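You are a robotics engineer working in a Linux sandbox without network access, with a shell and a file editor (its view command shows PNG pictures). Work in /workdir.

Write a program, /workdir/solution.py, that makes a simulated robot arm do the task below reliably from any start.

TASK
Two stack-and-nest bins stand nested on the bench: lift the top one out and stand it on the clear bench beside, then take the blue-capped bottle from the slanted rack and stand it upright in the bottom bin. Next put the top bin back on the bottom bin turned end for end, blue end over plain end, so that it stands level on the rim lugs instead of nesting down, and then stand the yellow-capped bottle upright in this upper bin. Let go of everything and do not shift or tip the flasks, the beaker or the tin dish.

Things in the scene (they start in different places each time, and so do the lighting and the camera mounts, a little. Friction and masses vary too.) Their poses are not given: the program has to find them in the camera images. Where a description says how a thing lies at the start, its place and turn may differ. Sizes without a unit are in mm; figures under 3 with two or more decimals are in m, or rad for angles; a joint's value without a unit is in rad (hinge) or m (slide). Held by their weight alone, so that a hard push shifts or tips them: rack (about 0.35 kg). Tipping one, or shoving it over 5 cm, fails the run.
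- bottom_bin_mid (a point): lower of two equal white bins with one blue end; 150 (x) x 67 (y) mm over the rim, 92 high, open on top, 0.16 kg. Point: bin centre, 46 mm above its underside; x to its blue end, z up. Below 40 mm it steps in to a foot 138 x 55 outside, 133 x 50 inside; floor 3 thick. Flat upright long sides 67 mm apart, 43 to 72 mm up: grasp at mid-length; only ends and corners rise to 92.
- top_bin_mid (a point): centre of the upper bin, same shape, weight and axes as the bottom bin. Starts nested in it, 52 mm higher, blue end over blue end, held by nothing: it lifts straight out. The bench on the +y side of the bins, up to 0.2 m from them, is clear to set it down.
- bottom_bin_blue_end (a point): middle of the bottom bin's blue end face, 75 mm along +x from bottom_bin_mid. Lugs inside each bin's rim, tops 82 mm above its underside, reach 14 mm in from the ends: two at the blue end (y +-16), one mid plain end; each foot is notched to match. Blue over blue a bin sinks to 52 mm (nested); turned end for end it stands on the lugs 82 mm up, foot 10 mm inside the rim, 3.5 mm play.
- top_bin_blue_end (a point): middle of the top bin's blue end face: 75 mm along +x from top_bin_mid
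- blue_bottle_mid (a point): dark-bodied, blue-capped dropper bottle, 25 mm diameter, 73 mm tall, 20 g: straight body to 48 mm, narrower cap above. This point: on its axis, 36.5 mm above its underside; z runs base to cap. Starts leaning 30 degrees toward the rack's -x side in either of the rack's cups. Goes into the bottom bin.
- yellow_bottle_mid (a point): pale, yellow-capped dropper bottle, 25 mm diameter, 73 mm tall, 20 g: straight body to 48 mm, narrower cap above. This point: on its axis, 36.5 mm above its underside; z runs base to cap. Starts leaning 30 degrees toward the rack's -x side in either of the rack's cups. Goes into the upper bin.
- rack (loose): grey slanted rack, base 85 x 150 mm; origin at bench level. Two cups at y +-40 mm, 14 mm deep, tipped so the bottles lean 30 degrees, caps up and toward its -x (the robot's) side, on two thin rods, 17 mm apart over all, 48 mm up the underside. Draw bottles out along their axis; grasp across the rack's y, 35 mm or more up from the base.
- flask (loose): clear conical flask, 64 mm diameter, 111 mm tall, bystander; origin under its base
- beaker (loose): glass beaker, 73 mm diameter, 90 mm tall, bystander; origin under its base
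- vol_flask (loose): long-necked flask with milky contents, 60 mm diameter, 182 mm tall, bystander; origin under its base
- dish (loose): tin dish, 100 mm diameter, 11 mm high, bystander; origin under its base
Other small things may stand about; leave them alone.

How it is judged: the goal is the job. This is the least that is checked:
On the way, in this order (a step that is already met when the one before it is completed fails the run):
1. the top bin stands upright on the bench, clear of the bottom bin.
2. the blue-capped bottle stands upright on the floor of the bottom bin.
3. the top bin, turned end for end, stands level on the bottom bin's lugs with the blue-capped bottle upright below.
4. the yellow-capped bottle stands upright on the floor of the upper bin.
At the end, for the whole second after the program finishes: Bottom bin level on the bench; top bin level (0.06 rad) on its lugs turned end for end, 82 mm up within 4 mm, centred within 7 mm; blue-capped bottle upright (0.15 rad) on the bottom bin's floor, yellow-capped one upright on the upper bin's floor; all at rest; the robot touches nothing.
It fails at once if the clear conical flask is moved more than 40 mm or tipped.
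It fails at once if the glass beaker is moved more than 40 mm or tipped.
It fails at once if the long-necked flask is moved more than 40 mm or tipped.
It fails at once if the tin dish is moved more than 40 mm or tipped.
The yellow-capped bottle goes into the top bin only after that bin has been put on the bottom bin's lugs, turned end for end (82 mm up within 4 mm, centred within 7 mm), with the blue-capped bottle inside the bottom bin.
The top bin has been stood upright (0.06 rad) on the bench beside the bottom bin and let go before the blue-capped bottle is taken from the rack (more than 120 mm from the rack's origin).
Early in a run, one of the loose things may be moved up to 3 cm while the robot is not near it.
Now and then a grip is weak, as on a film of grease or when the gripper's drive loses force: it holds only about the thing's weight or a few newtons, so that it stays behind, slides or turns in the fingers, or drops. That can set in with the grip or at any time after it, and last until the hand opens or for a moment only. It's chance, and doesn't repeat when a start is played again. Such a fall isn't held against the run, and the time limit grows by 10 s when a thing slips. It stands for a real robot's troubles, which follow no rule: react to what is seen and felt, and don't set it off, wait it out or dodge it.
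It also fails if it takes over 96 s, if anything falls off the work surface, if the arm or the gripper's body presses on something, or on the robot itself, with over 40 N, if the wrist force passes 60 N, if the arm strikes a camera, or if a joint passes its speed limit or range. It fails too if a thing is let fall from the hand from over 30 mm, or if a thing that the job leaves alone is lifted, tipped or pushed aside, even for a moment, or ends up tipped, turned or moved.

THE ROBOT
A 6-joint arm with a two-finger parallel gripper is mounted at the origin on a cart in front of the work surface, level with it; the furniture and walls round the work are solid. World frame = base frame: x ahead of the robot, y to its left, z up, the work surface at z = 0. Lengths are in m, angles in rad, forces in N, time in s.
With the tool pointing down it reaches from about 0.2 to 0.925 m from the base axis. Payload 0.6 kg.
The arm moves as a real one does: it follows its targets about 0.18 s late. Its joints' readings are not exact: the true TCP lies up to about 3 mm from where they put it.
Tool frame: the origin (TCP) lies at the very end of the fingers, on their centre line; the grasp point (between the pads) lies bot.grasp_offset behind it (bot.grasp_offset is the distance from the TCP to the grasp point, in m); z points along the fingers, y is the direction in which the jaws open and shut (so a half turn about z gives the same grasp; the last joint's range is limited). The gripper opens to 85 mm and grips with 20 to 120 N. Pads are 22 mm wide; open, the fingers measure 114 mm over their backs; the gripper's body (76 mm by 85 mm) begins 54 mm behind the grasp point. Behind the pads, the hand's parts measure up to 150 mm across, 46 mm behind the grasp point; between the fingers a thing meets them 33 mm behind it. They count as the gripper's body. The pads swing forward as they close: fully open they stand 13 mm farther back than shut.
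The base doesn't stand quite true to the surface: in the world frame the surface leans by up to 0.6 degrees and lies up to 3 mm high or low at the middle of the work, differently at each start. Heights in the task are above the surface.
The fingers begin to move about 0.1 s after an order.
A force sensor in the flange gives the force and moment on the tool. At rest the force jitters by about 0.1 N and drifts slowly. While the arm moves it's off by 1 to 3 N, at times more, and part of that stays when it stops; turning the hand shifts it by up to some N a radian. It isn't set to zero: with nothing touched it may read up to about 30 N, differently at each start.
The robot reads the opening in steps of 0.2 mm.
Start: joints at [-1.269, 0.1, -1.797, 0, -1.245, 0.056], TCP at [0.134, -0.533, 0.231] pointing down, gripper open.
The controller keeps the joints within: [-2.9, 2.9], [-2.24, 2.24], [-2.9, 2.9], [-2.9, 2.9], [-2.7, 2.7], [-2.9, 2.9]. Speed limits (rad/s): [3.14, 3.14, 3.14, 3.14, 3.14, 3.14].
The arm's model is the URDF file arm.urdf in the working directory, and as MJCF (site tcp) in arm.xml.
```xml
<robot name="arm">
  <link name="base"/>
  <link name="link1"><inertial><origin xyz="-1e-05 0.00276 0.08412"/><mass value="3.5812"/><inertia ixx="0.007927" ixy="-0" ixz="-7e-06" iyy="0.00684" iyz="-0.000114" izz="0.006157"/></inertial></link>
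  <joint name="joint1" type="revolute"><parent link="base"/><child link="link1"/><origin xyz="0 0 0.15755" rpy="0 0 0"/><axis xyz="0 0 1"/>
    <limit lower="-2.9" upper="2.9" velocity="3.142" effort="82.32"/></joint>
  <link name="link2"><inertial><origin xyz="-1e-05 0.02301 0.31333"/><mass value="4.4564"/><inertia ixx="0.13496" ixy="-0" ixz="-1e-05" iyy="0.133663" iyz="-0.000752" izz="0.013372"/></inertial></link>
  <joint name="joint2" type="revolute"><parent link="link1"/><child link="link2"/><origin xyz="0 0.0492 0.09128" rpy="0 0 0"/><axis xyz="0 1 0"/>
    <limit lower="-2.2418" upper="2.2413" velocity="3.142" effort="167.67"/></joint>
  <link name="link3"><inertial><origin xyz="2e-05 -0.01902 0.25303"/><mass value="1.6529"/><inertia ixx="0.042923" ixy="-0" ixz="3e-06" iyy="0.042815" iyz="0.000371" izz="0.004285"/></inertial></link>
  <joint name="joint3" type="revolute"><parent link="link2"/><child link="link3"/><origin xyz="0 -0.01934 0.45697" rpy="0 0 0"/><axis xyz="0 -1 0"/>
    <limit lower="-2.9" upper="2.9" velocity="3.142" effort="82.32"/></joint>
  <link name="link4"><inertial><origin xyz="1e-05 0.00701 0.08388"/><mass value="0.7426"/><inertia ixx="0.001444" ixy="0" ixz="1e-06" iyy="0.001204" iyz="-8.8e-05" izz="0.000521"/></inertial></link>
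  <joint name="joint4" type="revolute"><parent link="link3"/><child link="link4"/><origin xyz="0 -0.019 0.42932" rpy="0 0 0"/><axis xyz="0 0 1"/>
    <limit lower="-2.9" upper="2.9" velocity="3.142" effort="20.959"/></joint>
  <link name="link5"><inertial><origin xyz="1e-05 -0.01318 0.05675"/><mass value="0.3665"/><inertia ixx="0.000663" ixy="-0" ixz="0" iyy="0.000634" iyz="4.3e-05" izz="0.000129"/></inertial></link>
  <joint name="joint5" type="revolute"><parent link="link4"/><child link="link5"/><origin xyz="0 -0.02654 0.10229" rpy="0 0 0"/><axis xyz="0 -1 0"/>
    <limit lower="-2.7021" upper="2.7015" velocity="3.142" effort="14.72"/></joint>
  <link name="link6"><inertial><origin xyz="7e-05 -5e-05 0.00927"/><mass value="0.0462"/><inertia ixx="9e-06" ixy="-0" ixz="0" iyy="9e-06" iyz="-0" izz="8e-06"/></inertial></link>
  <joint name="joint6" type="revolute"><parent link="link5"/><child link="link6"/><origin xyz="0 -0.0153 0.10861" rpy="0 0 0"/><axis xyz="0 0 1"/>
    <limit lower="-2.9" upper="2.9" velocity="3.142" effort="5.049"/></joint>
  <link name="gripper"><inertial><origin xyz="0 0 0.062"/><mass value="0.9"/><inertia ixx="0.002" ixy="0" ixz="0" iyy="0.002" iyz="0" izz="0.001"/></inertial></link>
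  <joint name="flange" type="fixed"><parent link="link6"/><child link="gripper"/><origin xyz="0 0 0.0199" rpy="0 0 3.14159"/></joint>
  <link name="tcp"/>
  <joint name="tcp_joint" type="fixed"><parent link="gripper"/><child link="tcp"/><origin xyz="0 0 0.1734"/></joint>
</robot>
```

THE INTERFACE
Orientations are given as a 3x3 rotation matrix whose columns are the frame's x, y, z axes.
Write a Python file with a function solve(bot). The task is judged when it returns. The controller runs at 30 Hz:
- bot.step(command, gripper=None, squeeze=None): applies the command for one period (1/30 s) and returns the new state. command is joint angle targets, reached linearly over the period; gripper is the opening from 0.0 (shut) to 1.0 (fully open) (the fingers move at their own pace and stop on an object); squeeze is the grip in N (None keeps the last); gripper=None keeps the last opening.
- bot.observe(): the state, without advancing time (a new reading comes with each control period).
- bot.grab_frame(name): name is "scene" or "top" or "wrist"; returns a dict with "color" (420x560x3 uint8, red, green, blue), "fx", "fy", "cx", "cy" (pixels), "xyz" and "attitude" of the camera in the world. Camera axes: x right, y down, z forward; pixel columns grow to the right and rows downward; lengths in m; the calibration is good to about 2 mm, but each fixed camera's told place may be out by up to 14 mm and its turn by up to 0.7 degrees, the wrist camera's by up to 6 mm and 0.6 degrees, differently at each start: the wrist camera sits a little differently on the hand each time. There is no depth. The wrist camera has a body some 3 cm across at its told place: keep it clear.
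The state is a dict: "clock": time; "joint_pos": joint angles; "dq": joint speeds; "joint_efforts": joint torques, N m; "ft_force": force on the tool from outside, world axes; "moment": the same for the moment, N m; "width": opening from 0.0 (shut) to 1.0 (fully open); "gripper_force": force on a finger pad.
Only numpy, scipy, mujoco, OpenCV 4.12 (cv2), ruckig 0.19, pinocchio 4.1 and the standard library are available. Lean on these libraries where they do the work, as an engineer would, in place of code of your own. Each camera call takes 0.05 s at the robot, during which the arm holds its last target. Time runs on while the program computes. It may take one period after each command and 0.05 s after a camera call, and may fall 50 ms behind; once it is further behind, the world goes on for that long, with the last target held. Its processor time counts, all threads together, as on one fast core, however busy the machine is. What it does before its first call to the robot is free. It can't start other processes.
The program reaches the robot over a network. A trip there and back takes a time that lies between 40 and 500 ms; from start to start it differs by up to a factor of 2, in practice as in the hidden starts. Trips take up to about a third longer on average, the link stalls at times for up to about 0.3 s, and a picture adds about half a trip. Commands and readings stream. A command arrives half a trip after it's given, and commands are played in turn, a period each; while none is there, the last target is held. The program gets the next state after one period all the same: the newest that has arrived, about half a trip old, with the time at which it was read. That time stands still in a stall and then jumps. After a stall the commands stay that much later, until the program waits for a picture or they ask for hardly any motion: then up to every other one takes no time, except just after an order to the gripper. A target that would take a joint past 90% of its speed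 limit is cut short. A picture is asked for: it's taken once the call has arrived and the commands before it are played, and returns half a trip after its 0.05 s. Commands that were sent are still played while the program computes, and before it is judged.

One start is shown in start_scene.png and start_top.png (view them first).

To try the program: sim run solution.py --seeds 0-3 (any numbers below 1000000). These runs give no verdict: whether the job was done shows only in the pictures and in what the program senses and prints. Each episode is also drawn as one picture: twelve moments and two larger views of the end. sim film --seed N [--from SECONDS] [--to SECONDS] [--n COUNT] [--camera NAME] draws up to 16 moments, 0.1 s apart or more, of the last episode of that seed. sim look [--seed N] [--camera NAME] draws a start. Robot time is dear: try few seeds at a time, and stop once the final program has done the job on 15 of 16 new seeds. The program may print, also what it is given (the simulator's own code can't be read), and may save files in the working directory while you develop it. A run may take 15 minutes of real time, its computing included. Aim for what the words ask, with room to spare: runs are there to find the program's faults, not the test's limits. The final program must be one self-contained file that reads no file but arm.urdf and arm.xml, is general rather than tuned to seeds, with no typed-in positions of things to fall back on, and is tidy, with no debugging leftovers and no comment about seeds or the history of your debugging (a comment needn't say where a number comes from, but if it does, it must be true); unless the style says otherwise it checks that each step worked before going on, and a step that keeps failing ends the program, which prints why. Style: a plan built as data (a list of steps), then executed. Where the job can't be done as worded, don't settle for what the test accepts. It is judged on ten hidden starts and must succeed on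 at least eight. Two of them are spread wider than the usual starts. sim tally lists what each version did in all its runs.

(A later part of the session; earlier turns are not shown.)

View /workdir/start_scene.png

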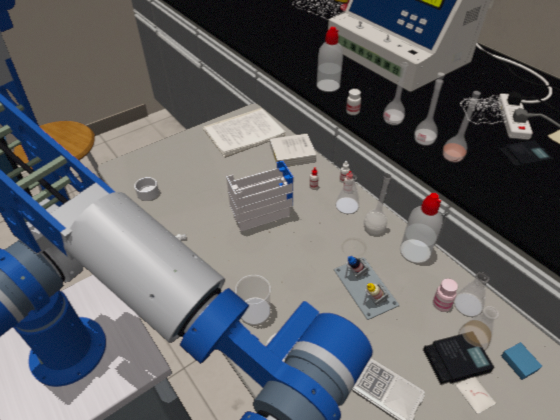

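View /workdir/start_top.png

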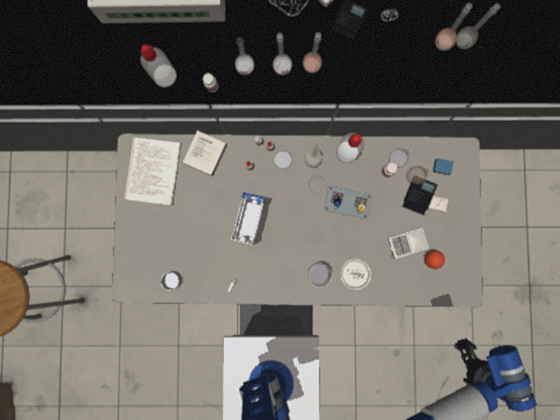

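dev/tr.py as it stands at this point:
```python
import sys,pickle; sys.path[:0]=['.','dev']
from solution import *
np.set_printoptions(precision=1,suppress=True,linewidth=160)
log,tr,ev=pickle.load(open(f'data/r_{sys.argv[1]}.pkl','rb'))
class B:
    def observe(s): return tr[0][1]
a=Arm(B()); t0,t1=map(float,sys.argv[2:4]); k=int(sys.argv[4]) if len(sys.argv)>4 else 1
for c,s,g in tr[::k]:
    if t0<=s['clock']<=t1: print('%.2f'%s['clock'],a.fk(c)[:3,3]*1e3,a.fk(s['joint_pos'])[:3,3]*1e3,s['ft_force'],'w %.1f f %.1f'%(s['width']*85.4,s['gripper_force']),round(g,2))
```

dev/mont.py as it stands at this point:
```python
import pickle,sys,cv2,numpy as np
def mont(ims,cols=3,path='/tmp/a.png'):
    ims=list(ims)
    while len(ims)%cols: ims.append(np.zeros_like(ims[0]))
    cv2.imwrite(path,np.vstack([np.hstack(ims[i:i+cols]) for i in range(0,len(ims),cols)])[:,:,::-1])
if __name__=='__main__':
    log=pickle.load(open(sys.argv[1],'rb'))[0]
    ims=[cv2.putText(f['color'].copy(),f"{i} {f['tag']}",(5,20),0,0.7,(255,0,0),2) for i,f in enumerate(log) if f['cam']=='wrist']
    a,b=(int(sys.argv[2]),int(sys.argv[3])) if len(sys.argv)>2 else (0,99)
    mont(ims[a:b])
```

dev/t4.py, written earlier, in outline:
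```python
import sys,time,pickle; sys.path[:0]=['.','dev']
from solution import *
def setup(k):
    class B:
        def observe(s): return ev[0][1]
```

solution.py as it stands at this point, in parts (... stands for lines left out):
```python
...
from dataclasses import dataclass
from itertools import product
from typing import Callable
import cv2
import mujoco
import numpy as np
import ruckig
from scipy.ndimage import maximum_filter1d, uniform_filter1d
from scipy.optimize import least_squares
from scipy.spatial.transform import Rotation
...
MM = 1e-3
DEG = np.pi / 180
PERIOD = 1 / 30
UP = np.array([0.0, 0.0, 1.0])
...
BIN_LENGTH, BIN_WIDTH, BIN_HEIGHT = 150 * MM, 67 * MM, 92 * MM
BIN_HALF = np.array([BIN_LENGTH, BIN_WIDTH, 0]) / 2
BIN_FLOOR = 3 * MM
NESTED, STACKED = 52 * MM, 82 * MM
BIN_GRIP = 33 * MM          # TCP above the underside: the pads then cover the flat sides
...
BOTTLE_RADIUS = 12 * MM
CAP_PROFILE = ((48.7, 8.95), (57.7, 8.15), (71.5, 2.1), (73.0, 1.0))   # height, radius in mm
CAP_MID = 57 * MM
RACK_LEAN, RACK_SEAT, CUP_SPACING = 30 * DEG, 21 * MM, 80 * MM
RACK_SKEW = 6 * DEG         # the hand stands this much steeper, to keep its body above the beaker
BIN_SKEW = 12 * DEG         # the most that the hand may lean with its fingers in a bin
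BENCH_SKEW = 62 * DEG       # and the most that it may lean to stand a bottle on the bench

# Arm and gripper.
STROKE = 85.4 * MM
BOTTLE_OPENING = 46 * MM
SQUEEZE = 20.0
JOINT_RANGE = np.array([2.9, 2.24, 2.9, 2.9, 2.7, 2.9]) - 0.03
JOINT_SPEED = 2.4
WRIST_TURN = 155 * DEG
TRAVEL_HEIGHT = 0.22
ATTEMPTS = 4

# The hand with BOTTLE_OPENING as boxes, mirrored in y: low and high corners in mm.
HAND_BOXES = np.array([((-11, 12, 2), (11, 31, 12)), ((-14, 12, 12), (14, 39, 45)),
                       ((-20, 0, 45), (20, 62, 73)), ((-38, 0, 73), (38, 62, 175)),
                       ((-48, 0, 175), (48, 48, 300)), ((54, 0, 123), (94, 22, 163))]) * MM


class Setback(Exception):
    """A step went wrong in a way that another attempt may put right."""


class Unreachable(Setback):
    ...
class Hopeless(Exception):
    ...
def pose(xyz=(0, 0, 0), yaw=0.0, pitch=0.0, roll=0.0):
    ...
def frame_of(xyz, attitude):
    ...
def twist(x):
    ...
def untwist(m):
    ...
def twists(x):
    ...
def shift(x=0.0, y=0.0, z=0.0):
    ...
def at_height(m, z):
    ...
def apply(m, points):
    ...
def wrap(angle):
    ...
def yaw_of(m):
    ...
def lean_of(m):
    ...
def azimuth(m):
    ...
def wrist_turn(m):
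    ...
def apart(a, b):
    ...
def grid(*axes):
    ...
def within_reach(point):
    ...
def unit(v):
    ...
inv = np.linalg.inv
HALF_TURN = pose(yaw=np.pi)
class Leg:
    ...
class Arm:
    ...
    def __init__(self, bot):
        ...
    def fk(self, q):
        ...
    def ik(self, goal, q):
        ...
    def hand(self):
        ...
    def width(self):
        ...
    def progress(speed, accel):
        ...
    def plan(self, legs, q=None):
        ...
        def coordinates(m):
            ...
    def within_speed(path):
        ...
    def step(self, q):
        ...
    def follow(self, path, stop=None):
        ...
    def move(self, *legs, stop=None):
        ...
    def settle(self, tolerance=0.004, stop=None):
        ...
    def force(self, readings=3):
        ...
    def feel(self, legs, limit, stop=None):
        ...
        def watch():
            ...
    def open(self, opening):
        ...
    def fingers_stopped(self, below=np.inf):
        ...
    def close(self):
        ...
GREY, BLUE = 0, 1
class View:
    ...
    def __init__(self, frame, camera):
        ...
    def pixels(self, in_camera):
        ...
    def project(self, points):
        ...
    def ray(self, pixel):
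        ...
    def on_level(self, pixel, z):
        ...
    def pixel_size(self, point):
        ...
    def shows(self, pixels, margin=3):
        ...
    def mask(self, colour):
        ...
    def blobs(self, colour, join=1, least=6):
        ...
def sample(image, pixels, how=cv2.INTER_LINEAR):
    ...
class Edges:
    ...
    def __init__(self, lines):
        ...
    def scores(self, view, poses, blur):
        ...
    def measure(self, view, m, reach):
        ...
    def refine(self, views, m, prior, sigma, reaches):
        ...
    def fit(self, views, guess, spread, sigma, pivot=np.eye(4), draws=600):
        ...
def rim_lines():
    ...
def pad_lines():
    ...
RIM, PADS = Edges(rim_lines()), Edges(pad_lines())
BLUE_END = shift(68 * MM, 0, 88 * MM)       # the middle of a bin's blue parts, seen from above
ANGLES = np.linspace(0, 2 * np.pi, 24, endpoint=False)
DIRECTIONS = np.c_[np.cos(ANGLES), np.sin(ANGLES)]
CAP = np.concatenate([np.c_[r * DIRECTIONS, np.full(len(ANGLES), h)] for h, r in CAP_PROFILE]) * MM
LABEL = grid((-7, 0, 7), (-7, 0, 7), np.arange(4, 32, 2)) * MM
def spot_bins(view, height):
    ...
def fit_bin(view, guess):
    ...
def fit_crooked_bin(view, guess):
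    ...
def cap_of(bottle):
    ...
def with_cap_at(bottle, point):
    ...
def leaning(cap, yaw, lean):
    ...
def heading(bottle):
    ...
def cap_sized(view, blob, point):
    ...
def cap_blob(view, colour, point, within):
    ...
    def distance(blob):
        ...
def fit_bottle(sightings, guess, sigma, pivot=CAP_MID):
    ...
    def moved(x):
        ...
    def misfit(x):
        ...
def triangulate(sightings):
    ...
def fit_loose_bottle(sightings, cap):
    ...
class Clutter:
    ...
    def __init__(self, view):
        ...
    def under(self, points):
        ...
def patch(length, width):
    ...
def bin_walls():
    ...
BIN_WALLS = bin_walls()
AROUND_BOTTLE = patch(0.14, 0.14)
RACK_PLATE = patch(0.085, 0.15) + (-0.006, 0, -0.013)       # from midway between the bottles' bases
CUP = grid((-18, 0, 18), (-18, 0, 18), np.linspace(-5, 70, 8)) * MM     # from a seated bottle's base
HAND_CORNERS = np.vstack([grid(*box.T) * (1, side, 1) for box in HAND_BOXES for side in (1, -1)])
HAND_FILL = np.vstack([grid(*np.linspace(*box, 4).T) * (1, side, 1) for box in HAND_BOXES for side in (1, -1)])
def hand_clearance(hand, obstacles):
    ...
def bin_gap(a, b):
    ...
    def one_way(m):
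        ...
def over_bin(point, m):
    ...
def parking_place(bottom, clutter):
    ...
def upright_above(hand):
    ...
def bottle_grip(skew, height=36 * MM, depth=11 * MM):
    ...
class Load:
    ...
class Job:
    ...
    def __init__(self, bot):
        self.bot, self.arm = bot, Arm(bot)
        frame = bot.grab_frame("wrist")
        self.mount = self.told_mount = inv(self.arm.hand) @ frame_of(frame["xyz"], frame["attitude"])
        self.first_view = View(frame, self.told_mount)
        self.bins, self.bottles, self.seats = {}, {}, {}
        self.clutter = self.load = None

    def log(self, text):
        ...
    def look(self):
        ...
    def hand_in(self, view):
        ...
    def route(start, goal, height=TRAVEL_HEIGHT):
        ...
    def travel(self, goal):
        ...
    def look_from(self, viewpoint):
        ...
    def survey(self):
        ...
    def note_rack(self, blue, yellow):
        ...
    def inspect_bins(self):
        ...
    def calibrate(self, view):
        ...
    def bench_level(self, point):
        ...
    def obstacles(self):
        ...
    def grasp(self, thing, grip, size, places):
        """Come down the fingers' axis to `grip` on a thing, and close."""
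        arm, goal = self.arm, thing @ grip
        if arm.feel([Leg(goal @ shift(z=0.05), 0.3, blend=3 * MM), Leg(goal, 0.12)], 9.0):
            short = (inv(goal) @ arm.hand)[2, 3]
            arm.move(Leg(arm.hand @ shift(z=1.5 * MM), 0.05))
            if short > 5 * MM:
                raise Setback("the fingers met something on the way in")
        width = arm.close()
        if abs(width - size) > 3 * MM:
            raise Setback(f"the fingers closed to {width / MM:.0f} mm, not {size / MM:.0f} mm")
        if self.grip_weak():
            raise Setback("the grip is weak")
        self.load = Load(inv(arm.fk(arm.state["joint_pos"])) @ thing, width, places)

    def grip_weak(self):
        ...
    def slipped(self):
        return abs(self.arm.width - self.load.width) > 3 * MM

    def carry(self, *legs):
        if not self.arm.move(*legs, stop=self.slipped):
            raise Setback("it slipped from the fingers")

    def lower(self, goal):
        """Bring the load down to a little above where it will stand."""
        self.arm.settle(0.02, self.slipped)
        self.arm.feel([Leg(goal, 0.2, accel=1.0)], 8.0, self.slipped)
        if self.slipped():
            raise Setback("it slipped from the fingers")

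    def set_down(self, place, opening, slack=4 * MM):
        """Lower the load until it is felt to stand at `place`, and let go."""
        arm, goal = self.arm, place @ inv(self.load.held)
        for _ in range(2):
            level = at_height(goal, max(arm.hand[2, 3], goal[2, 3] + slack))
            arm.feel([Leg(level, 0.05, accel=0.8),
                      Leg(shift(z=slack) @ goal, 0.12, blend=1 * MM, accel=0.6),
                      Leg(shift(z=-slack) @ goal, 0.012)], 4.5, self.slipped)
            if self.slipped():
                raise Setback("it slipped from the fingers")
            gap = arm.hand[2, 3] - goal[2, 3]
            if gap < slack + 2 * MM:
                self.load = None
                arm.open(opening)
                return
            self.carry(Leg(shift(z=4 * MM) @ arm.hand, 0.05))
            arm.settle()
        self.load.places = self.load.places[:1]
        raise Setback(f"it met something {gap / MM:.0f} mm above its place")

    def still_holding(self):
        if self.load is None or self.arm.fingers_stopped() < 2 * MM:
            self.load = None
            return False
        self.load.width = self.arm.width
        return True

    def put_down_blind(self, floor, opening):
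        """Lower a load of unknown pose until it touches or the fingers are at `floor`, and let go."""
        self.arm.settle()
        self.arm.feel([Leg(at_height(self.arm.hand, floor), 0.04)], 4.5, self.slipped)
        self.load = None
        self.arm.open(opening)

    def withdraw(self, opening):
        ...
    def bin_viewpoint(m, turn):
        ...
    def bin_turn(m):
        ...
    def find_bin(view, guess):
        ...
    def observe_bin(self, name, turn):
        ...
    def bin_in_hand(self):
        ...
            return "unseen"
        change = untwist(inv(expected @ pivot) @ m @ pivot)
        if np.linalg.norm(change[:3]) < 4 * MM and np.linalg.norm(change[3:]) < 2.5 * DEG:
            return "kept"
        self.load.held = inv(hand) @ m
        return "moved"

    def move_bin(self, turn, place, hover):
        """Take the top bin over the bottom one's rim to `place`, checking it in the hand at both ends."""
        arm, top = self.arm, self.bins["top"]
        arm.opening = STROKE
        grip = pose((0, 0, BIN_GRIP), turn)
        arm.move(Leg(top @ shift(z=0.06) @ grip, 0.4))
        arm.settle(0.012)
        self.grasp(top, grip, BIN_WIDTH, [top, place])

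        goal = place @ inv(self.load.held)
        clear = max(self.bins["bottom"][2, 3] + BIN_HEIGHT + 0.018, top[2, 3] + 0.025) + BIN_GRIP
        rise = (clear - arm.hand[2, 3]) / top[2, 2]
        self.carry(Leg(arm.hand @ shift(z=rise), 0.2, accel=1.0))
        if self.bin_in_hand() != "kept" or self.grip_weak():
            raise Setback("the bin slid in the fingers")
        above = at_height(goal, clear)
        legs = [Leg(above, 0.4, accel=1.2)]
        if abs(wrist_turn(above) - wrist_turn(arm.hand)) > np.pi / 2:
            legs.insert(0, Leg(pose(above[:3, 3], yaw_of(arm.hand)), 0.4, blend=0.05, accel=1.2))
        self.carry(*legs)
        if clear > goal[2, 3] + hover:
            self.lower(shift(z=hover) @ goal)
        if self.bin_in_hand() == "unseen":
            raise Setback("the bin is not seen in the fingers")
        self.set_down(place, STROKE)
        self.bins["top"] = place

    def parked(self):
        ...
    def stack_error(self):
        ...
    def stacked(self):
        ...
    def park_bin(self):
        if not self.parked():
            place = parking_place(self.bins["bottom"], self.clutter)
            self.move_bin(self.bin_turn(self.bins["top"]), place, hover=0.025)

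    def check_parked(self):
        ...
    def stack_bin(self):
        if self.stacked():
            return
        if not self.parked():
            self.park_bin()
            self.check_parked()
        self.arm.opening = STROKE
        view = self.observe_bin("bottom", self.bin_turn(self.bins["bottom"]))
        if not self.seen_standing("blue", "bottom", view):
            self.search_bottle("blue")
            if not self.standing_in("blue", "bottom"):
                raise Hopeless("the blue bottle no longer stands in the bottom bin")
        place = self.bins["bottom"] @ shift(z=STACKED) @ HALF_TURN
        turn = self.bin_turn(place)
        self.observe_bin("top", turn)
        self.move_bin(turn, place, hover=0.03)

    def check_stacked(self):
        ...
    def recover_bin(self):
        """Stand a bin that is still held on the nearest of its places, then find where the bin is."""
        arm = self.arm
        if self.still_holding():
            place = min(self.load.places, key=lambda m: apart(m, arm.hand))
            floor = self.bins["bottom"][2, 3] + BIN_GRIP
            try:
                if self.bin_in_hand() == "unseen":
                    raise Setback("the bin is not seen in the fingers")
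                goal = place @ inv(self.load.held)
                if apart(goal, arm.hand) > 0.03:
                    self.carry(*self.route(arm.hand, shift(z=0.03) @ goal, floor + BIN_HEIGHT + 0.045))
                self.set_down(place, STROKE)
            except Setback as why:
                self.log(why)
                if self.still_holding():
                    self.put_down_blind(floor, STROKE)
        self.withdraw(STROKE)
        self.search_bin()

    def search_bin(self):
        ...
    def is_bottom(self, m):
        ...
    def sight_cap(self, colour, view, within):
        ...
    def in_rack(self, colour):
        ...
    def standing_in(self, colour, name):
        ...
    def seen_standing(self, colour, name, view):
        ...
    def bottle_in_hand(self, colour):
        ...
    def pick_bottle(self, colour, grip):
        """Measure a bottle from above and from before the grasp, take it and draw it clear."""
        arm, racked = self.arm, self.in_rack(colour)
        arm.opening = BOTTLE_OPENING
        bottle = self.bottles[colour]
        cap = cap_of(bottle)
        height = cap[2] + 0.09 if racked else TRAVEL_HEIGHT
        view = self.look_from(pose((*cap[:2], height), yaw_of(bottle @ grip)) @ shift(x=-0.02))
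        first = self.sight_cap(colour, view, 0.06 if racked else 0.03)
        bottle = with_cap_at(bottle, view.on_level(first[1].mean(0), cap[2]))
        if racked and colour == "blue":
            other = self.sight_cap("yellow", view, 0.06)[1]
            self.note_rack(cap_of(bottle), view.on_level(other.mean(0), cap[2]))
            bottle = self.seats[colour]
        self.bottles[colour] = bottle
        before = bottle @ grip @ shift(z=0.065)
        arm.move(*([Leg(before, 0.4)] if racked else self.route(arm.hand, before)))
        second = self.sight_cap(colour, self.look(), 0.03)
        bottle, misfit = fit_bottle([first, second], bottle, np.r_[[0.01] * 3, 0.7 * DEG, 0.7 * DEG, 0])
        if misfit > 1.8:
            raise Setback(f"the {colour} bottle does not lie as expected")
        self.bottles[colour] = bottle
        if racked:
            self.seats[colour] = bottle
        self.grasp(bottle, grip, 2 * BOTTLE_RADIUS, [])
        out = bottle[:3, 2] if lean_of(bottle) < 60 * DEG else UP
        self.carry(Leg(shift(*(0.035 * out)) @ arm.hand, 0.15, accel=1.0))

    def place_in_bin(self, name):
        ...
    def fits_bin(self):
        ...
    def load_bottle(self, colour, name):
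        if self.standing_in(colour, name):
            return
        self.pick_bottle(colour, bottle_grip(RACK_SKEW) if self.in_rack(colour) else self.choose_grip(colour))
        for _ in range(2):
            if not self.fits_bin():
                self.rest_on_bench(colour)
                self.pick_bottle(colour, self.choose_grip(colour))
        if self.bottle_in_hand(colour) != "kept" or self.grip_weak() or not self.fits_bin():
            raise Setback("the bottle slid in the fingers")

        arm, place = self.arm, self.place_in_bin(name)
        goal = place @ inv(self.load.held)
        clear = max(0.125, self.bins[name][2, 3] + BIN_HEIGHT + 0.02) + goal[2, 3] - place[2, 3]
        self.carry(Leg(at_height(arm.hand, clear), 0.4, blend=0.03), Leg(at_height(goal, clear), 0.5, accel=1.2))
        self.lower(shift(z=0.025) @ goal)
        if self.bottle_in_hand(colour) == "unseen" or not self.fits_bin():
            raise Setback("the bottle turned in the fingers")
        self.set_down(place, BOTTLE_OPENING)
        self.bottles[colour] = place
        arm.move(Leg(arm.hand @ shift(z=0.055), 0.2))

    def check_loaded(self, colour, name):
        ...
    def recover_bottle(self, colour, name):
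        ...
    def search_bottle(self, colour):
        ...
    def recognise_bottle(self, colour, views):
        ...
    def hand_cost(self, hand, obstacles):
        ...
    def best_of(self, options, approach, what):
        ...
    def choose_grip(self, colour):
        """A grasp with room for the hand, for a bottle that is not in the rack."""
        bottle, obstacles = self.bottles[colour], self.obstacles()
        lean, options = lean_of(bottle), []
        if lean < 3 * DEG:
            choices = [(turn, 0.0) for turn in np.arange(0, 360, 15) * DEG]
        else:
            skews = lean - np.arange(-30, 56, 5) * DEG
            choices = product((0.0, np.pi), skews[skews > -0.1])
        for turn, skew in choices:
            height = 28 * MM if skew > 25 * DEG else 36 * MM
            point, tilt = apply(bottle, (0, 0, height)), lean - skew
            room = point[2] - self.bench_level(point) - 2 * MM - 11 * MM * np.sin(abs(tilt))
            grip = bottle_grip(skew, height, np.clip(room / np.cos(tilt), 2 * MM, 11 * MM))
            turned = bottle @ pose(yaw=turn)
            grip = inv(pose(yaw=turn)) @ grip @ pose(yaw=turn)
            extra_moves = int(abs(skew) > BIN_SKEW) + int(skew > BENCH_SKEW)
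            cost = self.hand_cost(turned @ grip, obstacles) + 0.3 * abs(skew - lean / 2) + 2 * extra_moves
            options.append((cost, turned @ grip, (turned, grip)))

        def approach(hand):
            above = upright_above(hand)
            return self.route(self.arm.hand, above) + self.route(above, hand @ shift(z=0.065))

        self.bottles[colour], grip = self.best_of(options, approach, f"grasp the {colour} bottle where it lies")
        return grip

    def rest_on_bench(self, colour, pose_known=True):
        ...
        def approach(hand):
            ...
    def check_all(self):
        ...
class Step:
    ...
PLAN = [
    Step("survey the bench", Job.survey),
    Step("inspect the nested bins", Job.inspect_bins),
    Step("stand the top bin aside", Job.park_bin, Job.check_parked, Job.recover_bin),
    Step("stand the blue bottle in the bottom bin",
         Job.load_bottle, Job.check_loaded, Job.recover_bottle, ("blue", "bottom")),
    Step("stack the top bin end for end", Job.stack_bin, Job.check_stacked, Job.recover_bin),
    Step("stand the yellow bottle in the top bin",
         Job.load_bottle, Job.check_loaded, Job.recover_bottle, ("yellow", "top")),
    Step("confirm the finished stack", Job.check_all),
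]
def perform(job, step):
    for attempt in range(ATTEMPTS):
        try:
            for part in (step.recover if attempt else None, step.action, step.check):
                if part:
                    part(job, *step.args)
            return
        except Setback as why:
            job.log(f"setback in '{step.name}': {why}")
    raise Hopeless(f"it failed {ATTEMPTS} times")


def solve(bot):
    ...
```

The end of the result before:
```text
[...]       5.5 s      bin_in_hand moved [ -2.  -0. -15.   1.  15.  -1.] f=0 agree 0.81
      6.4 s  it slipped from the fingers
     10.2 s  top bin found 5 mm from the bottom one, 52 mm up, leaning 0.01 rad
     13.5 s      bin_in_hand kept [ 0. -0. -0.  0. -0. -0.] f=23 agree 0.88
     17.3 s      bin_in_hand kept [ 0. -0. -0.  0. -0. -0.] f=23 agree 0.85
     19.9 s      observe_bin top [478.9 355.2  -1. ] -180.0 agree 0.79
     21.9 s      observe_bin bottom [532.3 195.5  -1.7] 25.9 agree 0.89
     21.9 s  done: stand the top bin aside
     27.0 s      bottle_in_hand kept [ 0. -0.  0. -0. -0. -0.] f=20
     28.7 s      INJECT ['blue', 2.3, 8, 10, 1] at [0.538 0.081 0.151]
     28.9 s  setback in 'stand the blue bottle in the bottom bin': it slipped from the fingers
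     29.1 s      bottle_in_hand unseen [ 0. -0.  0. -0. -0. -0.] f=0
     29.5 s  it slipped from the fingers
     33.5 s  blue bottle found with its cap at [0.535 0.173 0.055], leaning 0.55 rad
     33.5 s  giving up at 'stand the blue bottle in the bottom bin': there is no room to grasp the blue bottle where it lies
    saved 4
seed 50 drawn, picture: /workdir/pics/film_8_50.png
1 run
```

```bash
cd /workdir; python3 dev/tr.py 4 5.0 7.6 2; sim film --seed 50 --from 28.6 --to 30.4 --n 12; python3 dev/mont.py data/r_4.pkl 2 14
```

View /tmp/a.png

```text
5.04 [528.9 193.8  83.4] [529.2 193.9  83.8] [-2.2  3.5  4.2] w 66.7 f 24.1 0.0
5.11 [528.9 193.8  83.5] [529.2 193.9  83.8] [-2.5  3.6  4.1] w 66.7 f 24.1 0.87
5.17 [528.9 193.8  85.1] [529.2 193.9  83.8] [-2.6  3.5  4.1] w 66.7 f 24.1 0.87
5.24 [528.9 193.7  90.6] [529.2 193.9  83.8] [-2.5  3.6  4.2] w 66.7 f 24.1 0.87
5.31 [528.9 193.6 100.5] [529.  193.8  83.6] [-2.6  4.1  1. ] w 71.3 f 0.0 0.87
5.38 [528.9 193.6 100.5] [528.3 193.6  83.8] [-2.6  4.3 -0.5] w 74.8 f 0.0 0.87
5.44 [528.9 193.6 100.5] [527.2 193.1  86.3] [-2.3  3.7 -0.4] w 74.8 f 0.0 0.87
5.51 [528.9 193.6 100.5] [527.4 193.2  91.7] [-2.6  3.8  0.5] w 74.8 f 0.0 0.87
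5.84 [528.9 193.6 100.5] [528.6 193.7 100.1] [-2.8  4.  -0.2] w 74.8 f 0.0 0.87
5.91 [528.9 193.6 100.5] [528.5 193.7 100.1] [-2.3  4.2 -0.6] w 74.8 f 0.0 0.87
5.97 [529.  193.7 100.7] [528.6 193.7 100.2] [-2.4  4.2 -0.3] w 74.8 f 0.0 0.87
6.04 [529.7 194.1 101.6] [528.6 193.8 100.3] [-2.4  3.7 -0.3] w 74.8 f 0.0 0.87
6.11 [530.2 194.5 102.3] [528.7 193.8 100.4] [-3.   4.  -0.2] w 74.8 f 0.0 0.87
6.17 [530.3 194.5 102.4] [529.1 194.  100.9] [-2.5  3.9  0.2] w 74.8 f 0.0 0.87
6.24 [530.3 194.5 102.3] [530.  194.3 101.7] [-2.9  4.  -0.5] w 74.8 f 0.0 0.0
6.31 [530.3 194.5 101.5] [530.4 194.4 102.3] [-2.   4.  -0.3] w 74.8 f 0.0 0.0
6.38 [530.3 194.5 100.7] [530.4 194.3 102.5] [-2.2  4.2 -0.5] w 72.2 f 0.0 0.0
6.44 [530.3 194.5 100.3] [530.7 194.4 102.7] [-3.1  4.8  3.2] w 66.5 f 25.0 0.0
6.51 [530.3 194.5 100.3] [530.8 194.5 102.7] [-4.2  3.5  6.4] w 66.5 f 25.3 0.0
6.58 [530.3 194.5 100.3] [530.8 194.5 102.7] [-5.5  2.8  8.5] w 66.5 f 25.6 0.0
6.64 [530.3 194.5 100.3] [531.1 194.6 102.4] [-4.4  3.7  2.7] w 66.5 f 25.2 0.0
6.71 [530.3 194.5 100.3] [531.1 194.7 101.9] [-2.3  3.7  2.8] w 66.5 f 25.6 0.0
6.78 [530.3 194.5  99.4] [531.1 194.6 101.6] [-2.5  3.9  2.7] w 66.5 f 26.0 0.0
6.84 [530.3 194.5  96.7] [531.  194.6 101.3] [-2.3  3.8  3. ] w 66.5 f 26.2 0.0
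6.91 [530.3 194.5  94.1] [530.9 194.5 100.9] [-2.2  3.2  3.2] w 66.5 f 26.6 0.0
6.94 [530.3 194.5  91.4] [530.8 194.5 100.5] [-2.5  3.6  3.3] w 66.5 f 27.0 0.0
6.94 [530.3 194.5  88.7] [530.8 194.5 100.5] [-2.5  3.6  3.3] w 66.5 f 27.0 0.0
7.11 [530.3 194.5  86.1] [530.5 194.4  95.7] [-2.   3.3  3.4] w 66.5 f 31.9 0.0
7.17 [530.3 194.5  83.4] [530.3 194.4  94.1] [-2.2  3.2  3.7] w 66.5 f 33.9 0.0
7.24 [530.3 194.5  80.7] [530.3 194.4  92.9] [-2.   3.2  4.2] w 66.5 f 35.4 0.0
7.31 [530.3 194.5  78.1] [530.5 194.5  91.3] [-2.7  3.7  5. ] w 66.5 f 37.4 0.0
7.38 [530.3 194.5  75.4] [530.6 194.5  89.2] [-2.3  3.5  4.5] w 66.5 f 40.5 0.0
7.44 [530.3 194.5  72.7] [530.5 194.5  86.7] [-2.1  3.9  4.8] w 66.5 f 37.8 0.0
7.51 [530.3 194.5  70.1] [530.7 194.6  85.1] [-9.7  0.4 30.7] w 66.7 f 36.5 0.0
7.58 [530.7 194.6  85.1] [531.1 194.8  85.1] [-12.7  -0.1  35.5] w 66.7 f 37.1 1.0
picture: /workdir/pics/part_0_50.png
```

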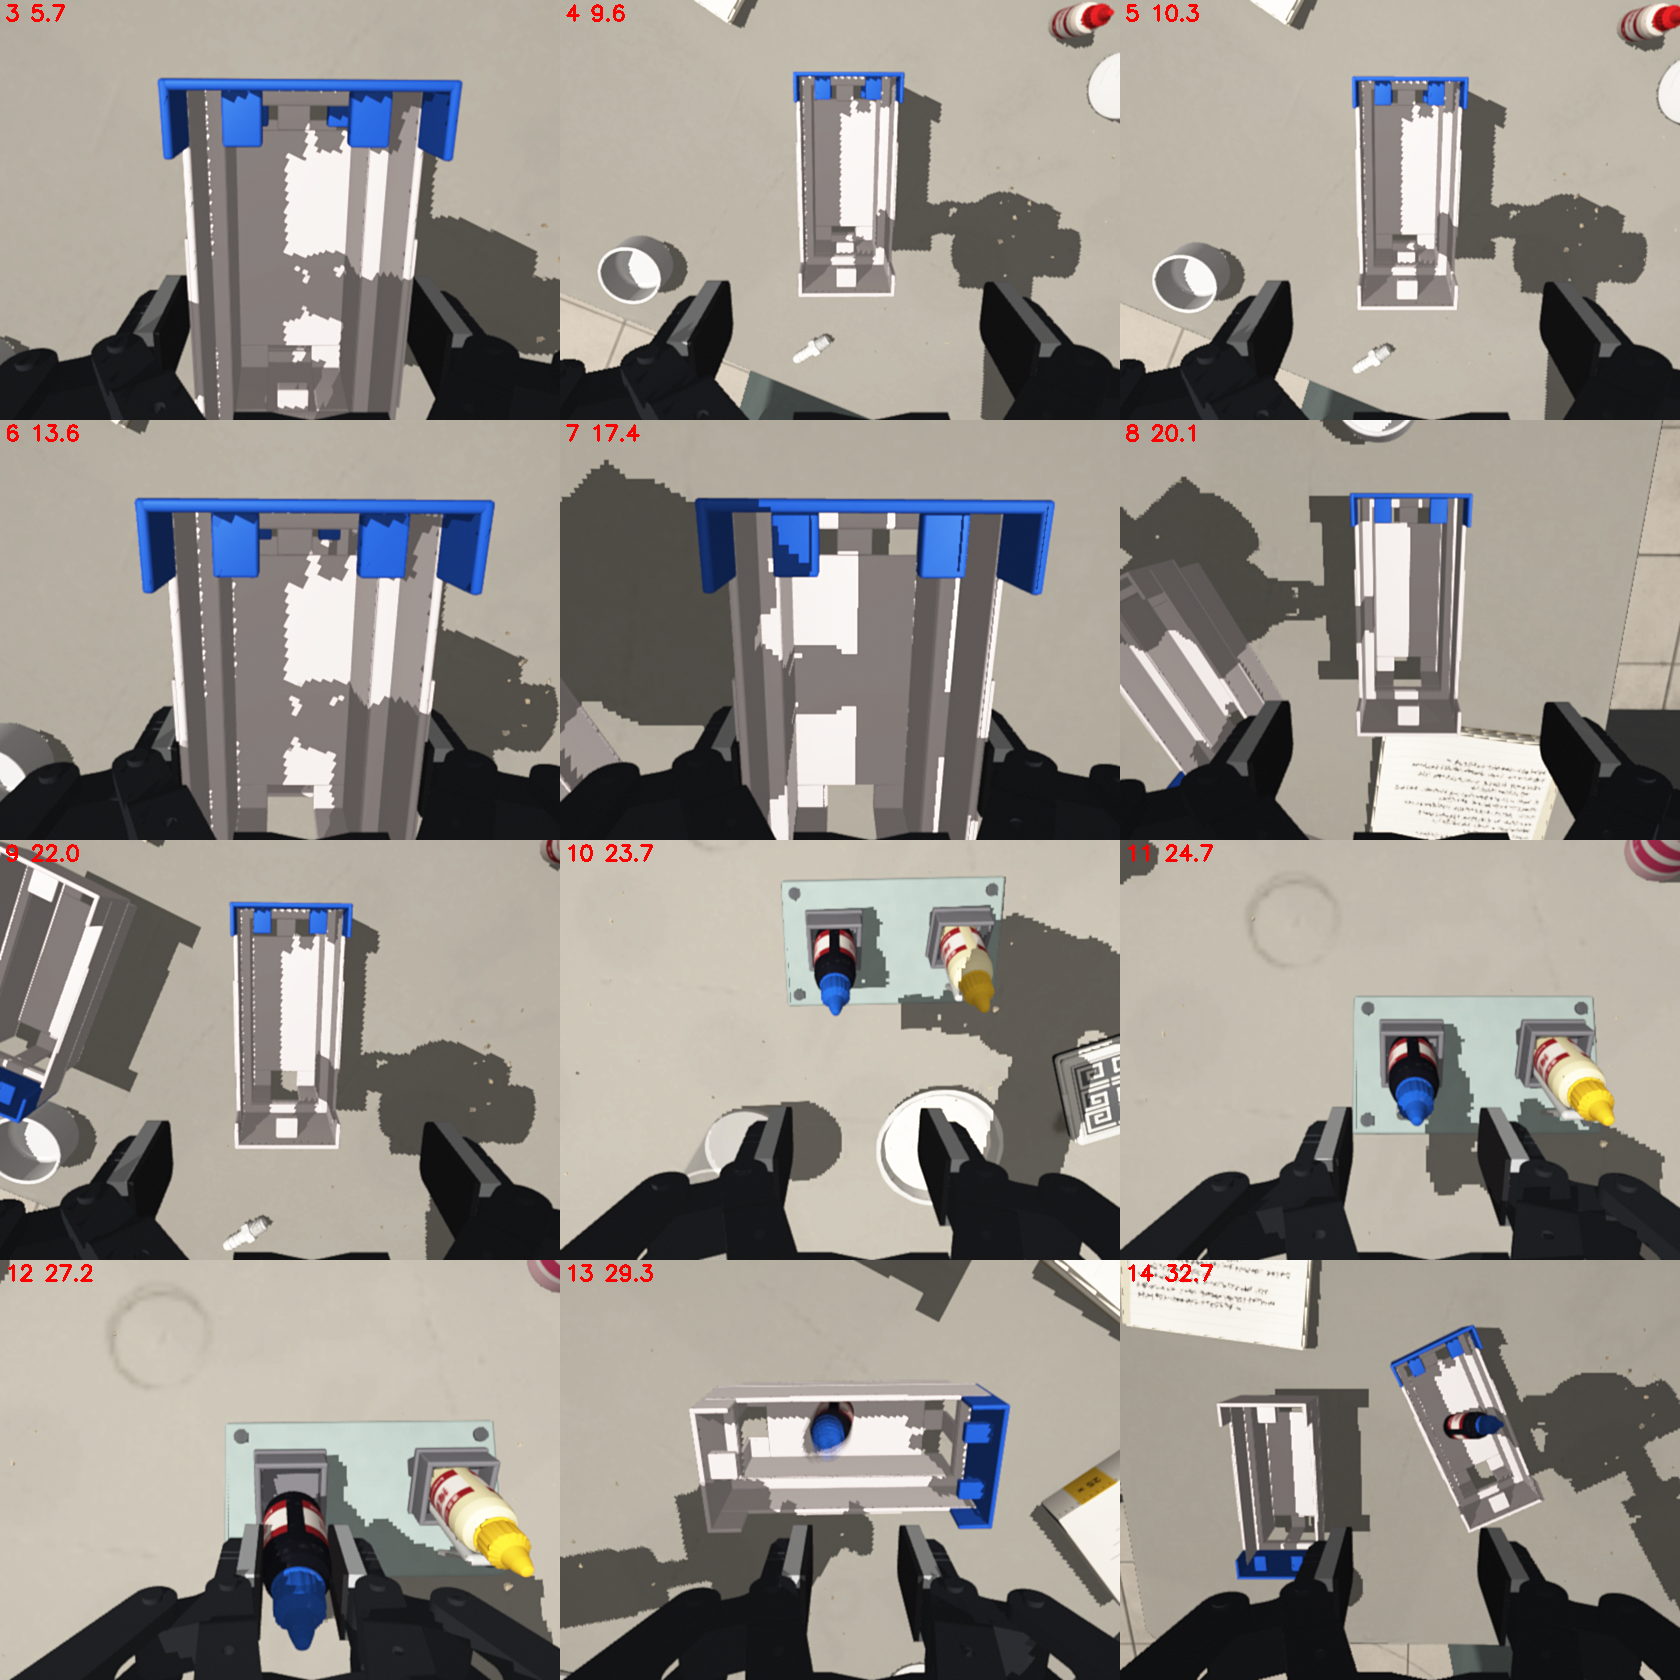

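```bash
cd /workdir; python3 - <<'E'
s=open('solution.py').read()
def rep(a,b,n=1):
    global s
    assert s.count(a)>=1,a
    s=s.replace(a,b)
rep('''HAND_BOXES = np.array([((-11, 12, 2), (11, 31, 12)), ((-14, 12, 12), (14, 39, 45)),
                       ((-20, 0, 45), (20, 62, 73)), ((-38, 0, 73), (38, 62, 175)),
                       ((-48, 0, 175), (48, 48, 300)), ((54, 0, 123), (94, 22, 163))]) * MM''',
'''HAND_BOXES = np.array([((-11, 12, 2), (11, 31, 12)), ((-14, 12, 12), (14, 39, 42)),
                       ((-20, 0, 42), (20, 38, 73)), ((-14, 0, 42), (14, 55, 58)),
                       ((-14, 0, 58), (14, 66, 110)), ((-38, 0, 73), (38, 43, 175)),
                       ((-48, 0, 175), (48, 48, 300)), ((54, 0, 123), (94, 22, 163))]) * MM''')
rep("WRIST_TURN = 155","CREEP = 0.025               # slow enough to stop on a hard contact well within the wrist's limit\nWRIST_TURN = 155")
rep("Leg(goal, 0.12)], 9.0)","Leg(goal, CREEP if self.wary else 0.12)], 9.0)")
rep("        self.clutter = self.load = None\n","        self.clutter = self.load = None\n        self.wary = False       # set while a step is being retried\n")
rep("    for attempt in range(ATTEMPTS):\n","    for attempt in range(ATTEMPTS):\n        job.wary = attempt > 0\n")
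rep("Leg(shift(z=slack) @ goal, 0.12, blend=1 * MM, accel=0.6)","Leg(shift(z=slack) @ goal, CREEP, blend=0.3 * MM)")
rep("Leg(at_height(self.arm.hand, floor), 0.04)","Leg(at_height(self.arm.hand, floor), CREEP)")
rep("if self.load is None or self.arm.fingers_stopped() < 2 * MM:","if self.load is None or not 2 * MM < self.arm.fingers_stopped() < self.load.width + 3 * MM:")
# lower() becomes a plain carry: the hover leaves room for the longest slide
a=s.index("    def lower(self, goal):"); b=s.index("    def set_down(")
s=s[:a]+s[b:]
rep('''        self.carry(*legs)
        if clear > goal[2, 3] + hover:
            self.lower(shift(z=hover) @ goal)
''','''        self.carry(*legs, Leg(at_height(goal, min(clear, goal[2, 3] + HOVER)), 0.25, accel=1.2))
''')
rep("def move_bin(self, turn, place, hover):","def move_bin(self, turn, place):"); rep(", hover=0.025)",")"); rep(", hover=0.03)",")")
rep('''        self.carry(Leg(at_height(arm.hand, clear), 0.4, blend=0.03), Leg(at_height(goal, clear), 0.5, accel=1.2))
        self.lower(shift(z=0.025) @ goal)
''','''        self.carry(Leg(at_height(arm.hand, clear), 0.4, blend=0.03), Leg(at_height(goal, clear), 0.5, accel=1.2),
                   Leg(shift(z=HOVER) @ goal, 0.25, accel=1.2))
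''')
rep("ATTEMPTS = 4","HOVER = 0.028               # a load is checked this far above its place: more than it can slide\nATTEMPTS = 4")
rep("self.route(arm.hand, shift(z=0.03) @ goal,","self.route(arm.hand, shift(z=HOVER) @ goal,")
rep("out = bottle[:3, 2] if lean_of(bottle) < 60 * DEG else UP","out = bottle[:3, 2] if racked else UP")
rep('''        for turn, skew in choices:
            height = 28 * MM if skew > 25 * DEG else 36 * MM
''','''        heights = (28 * MM,) if lean > 80 * DEG else (36 * MM, 43 * MM)
        for (turn, skew), height in product(choices, heights):
''')
rep("np.clip(room / np.cos(tilt), 2 * MM, 11 * MM))","np.clip(room / np.cos(tilt), 2 * MM, min(11 * MM, 0.05 - height)))")
rep("+ 2 * extra_moves\n","+ 2 * extra_moves + 10 * height\n")
open('solution.py','w').write(s)
E
cat > dev/t6.py <<'E'
import sys; sys.path[:0]=['.','dev']
from t4 import *
j,V=setup(4); j.bins['top']=pose((.4789,.355,-.001),np.pi); B=j.bins['bottom']=pose((.5323,.1955,-.0017),25.9*DEG)
arm=j.arm; arm.step=lambda q:setattr(arm,'target',q); arm.move(Leg(pose((.5,0,.27))))
for x in (0,7,14,20,30,40):
  for dyaw in (0,25,-25):
    j.bottles['blue']=leaning(apply(B,(x*MM,-.0214,.057)),yaw_of(B)+(90+dyaw)*DEG,.55)
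    try: g=j.choose_grip('blue'); h=j.bottles['blue']@g; print(x,dyaw,untwist(g)*1e3,round(lean_of(h)/DEG),round(hand_clearance(h,j.obstacles())*1e3,1))
    except Hopeless as e: print(x,dyaw,e)
E
python3 dev/t6.py
```

```text
run 4 mount [ 0.3  1.4 -3.  -6.  -2.5  4.2] 0.029315710067749023
0 0 [    6.2     0.     39.7     0.  -1073.6     0. ] 30 2.4
0 25 there is no room to grasp the blue bottle where it lies
0 -25 there is no room to grasp the blue bottle where it lies
7 0 there is no room to grasp the blue bottle where it lies
7 25 there is no room to grasp the blue bottle where it lies
7 -25 there is no room to grasp the blue bottle where it lies
14 0 there is no room to grasp the blue bottle where it lies
14 25 there is no room to grasp the blue bottle where it lies
14 -25 there is no room to grasp the blue bottle where it lies
20 0 there is no room to grasp the blue bottle where it lies
20 25 there is no room to grasp the blue bottle where it lies
20 -25 there is no room to grasp the blue bottle where it lies
30 0 there is no room to grasp the blue bottle where it lies
30 25 there is no room to grasp the blue bottle where it lies
30 -25 there is no room to grasp the blue bottle where it lies
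40 0 there is no room to grasp the blue bottle where it lies
40 25 there is no room to grasp the blue bottle where it lies
40 -25 there is no room to grasp the blue bottle where it lies
```

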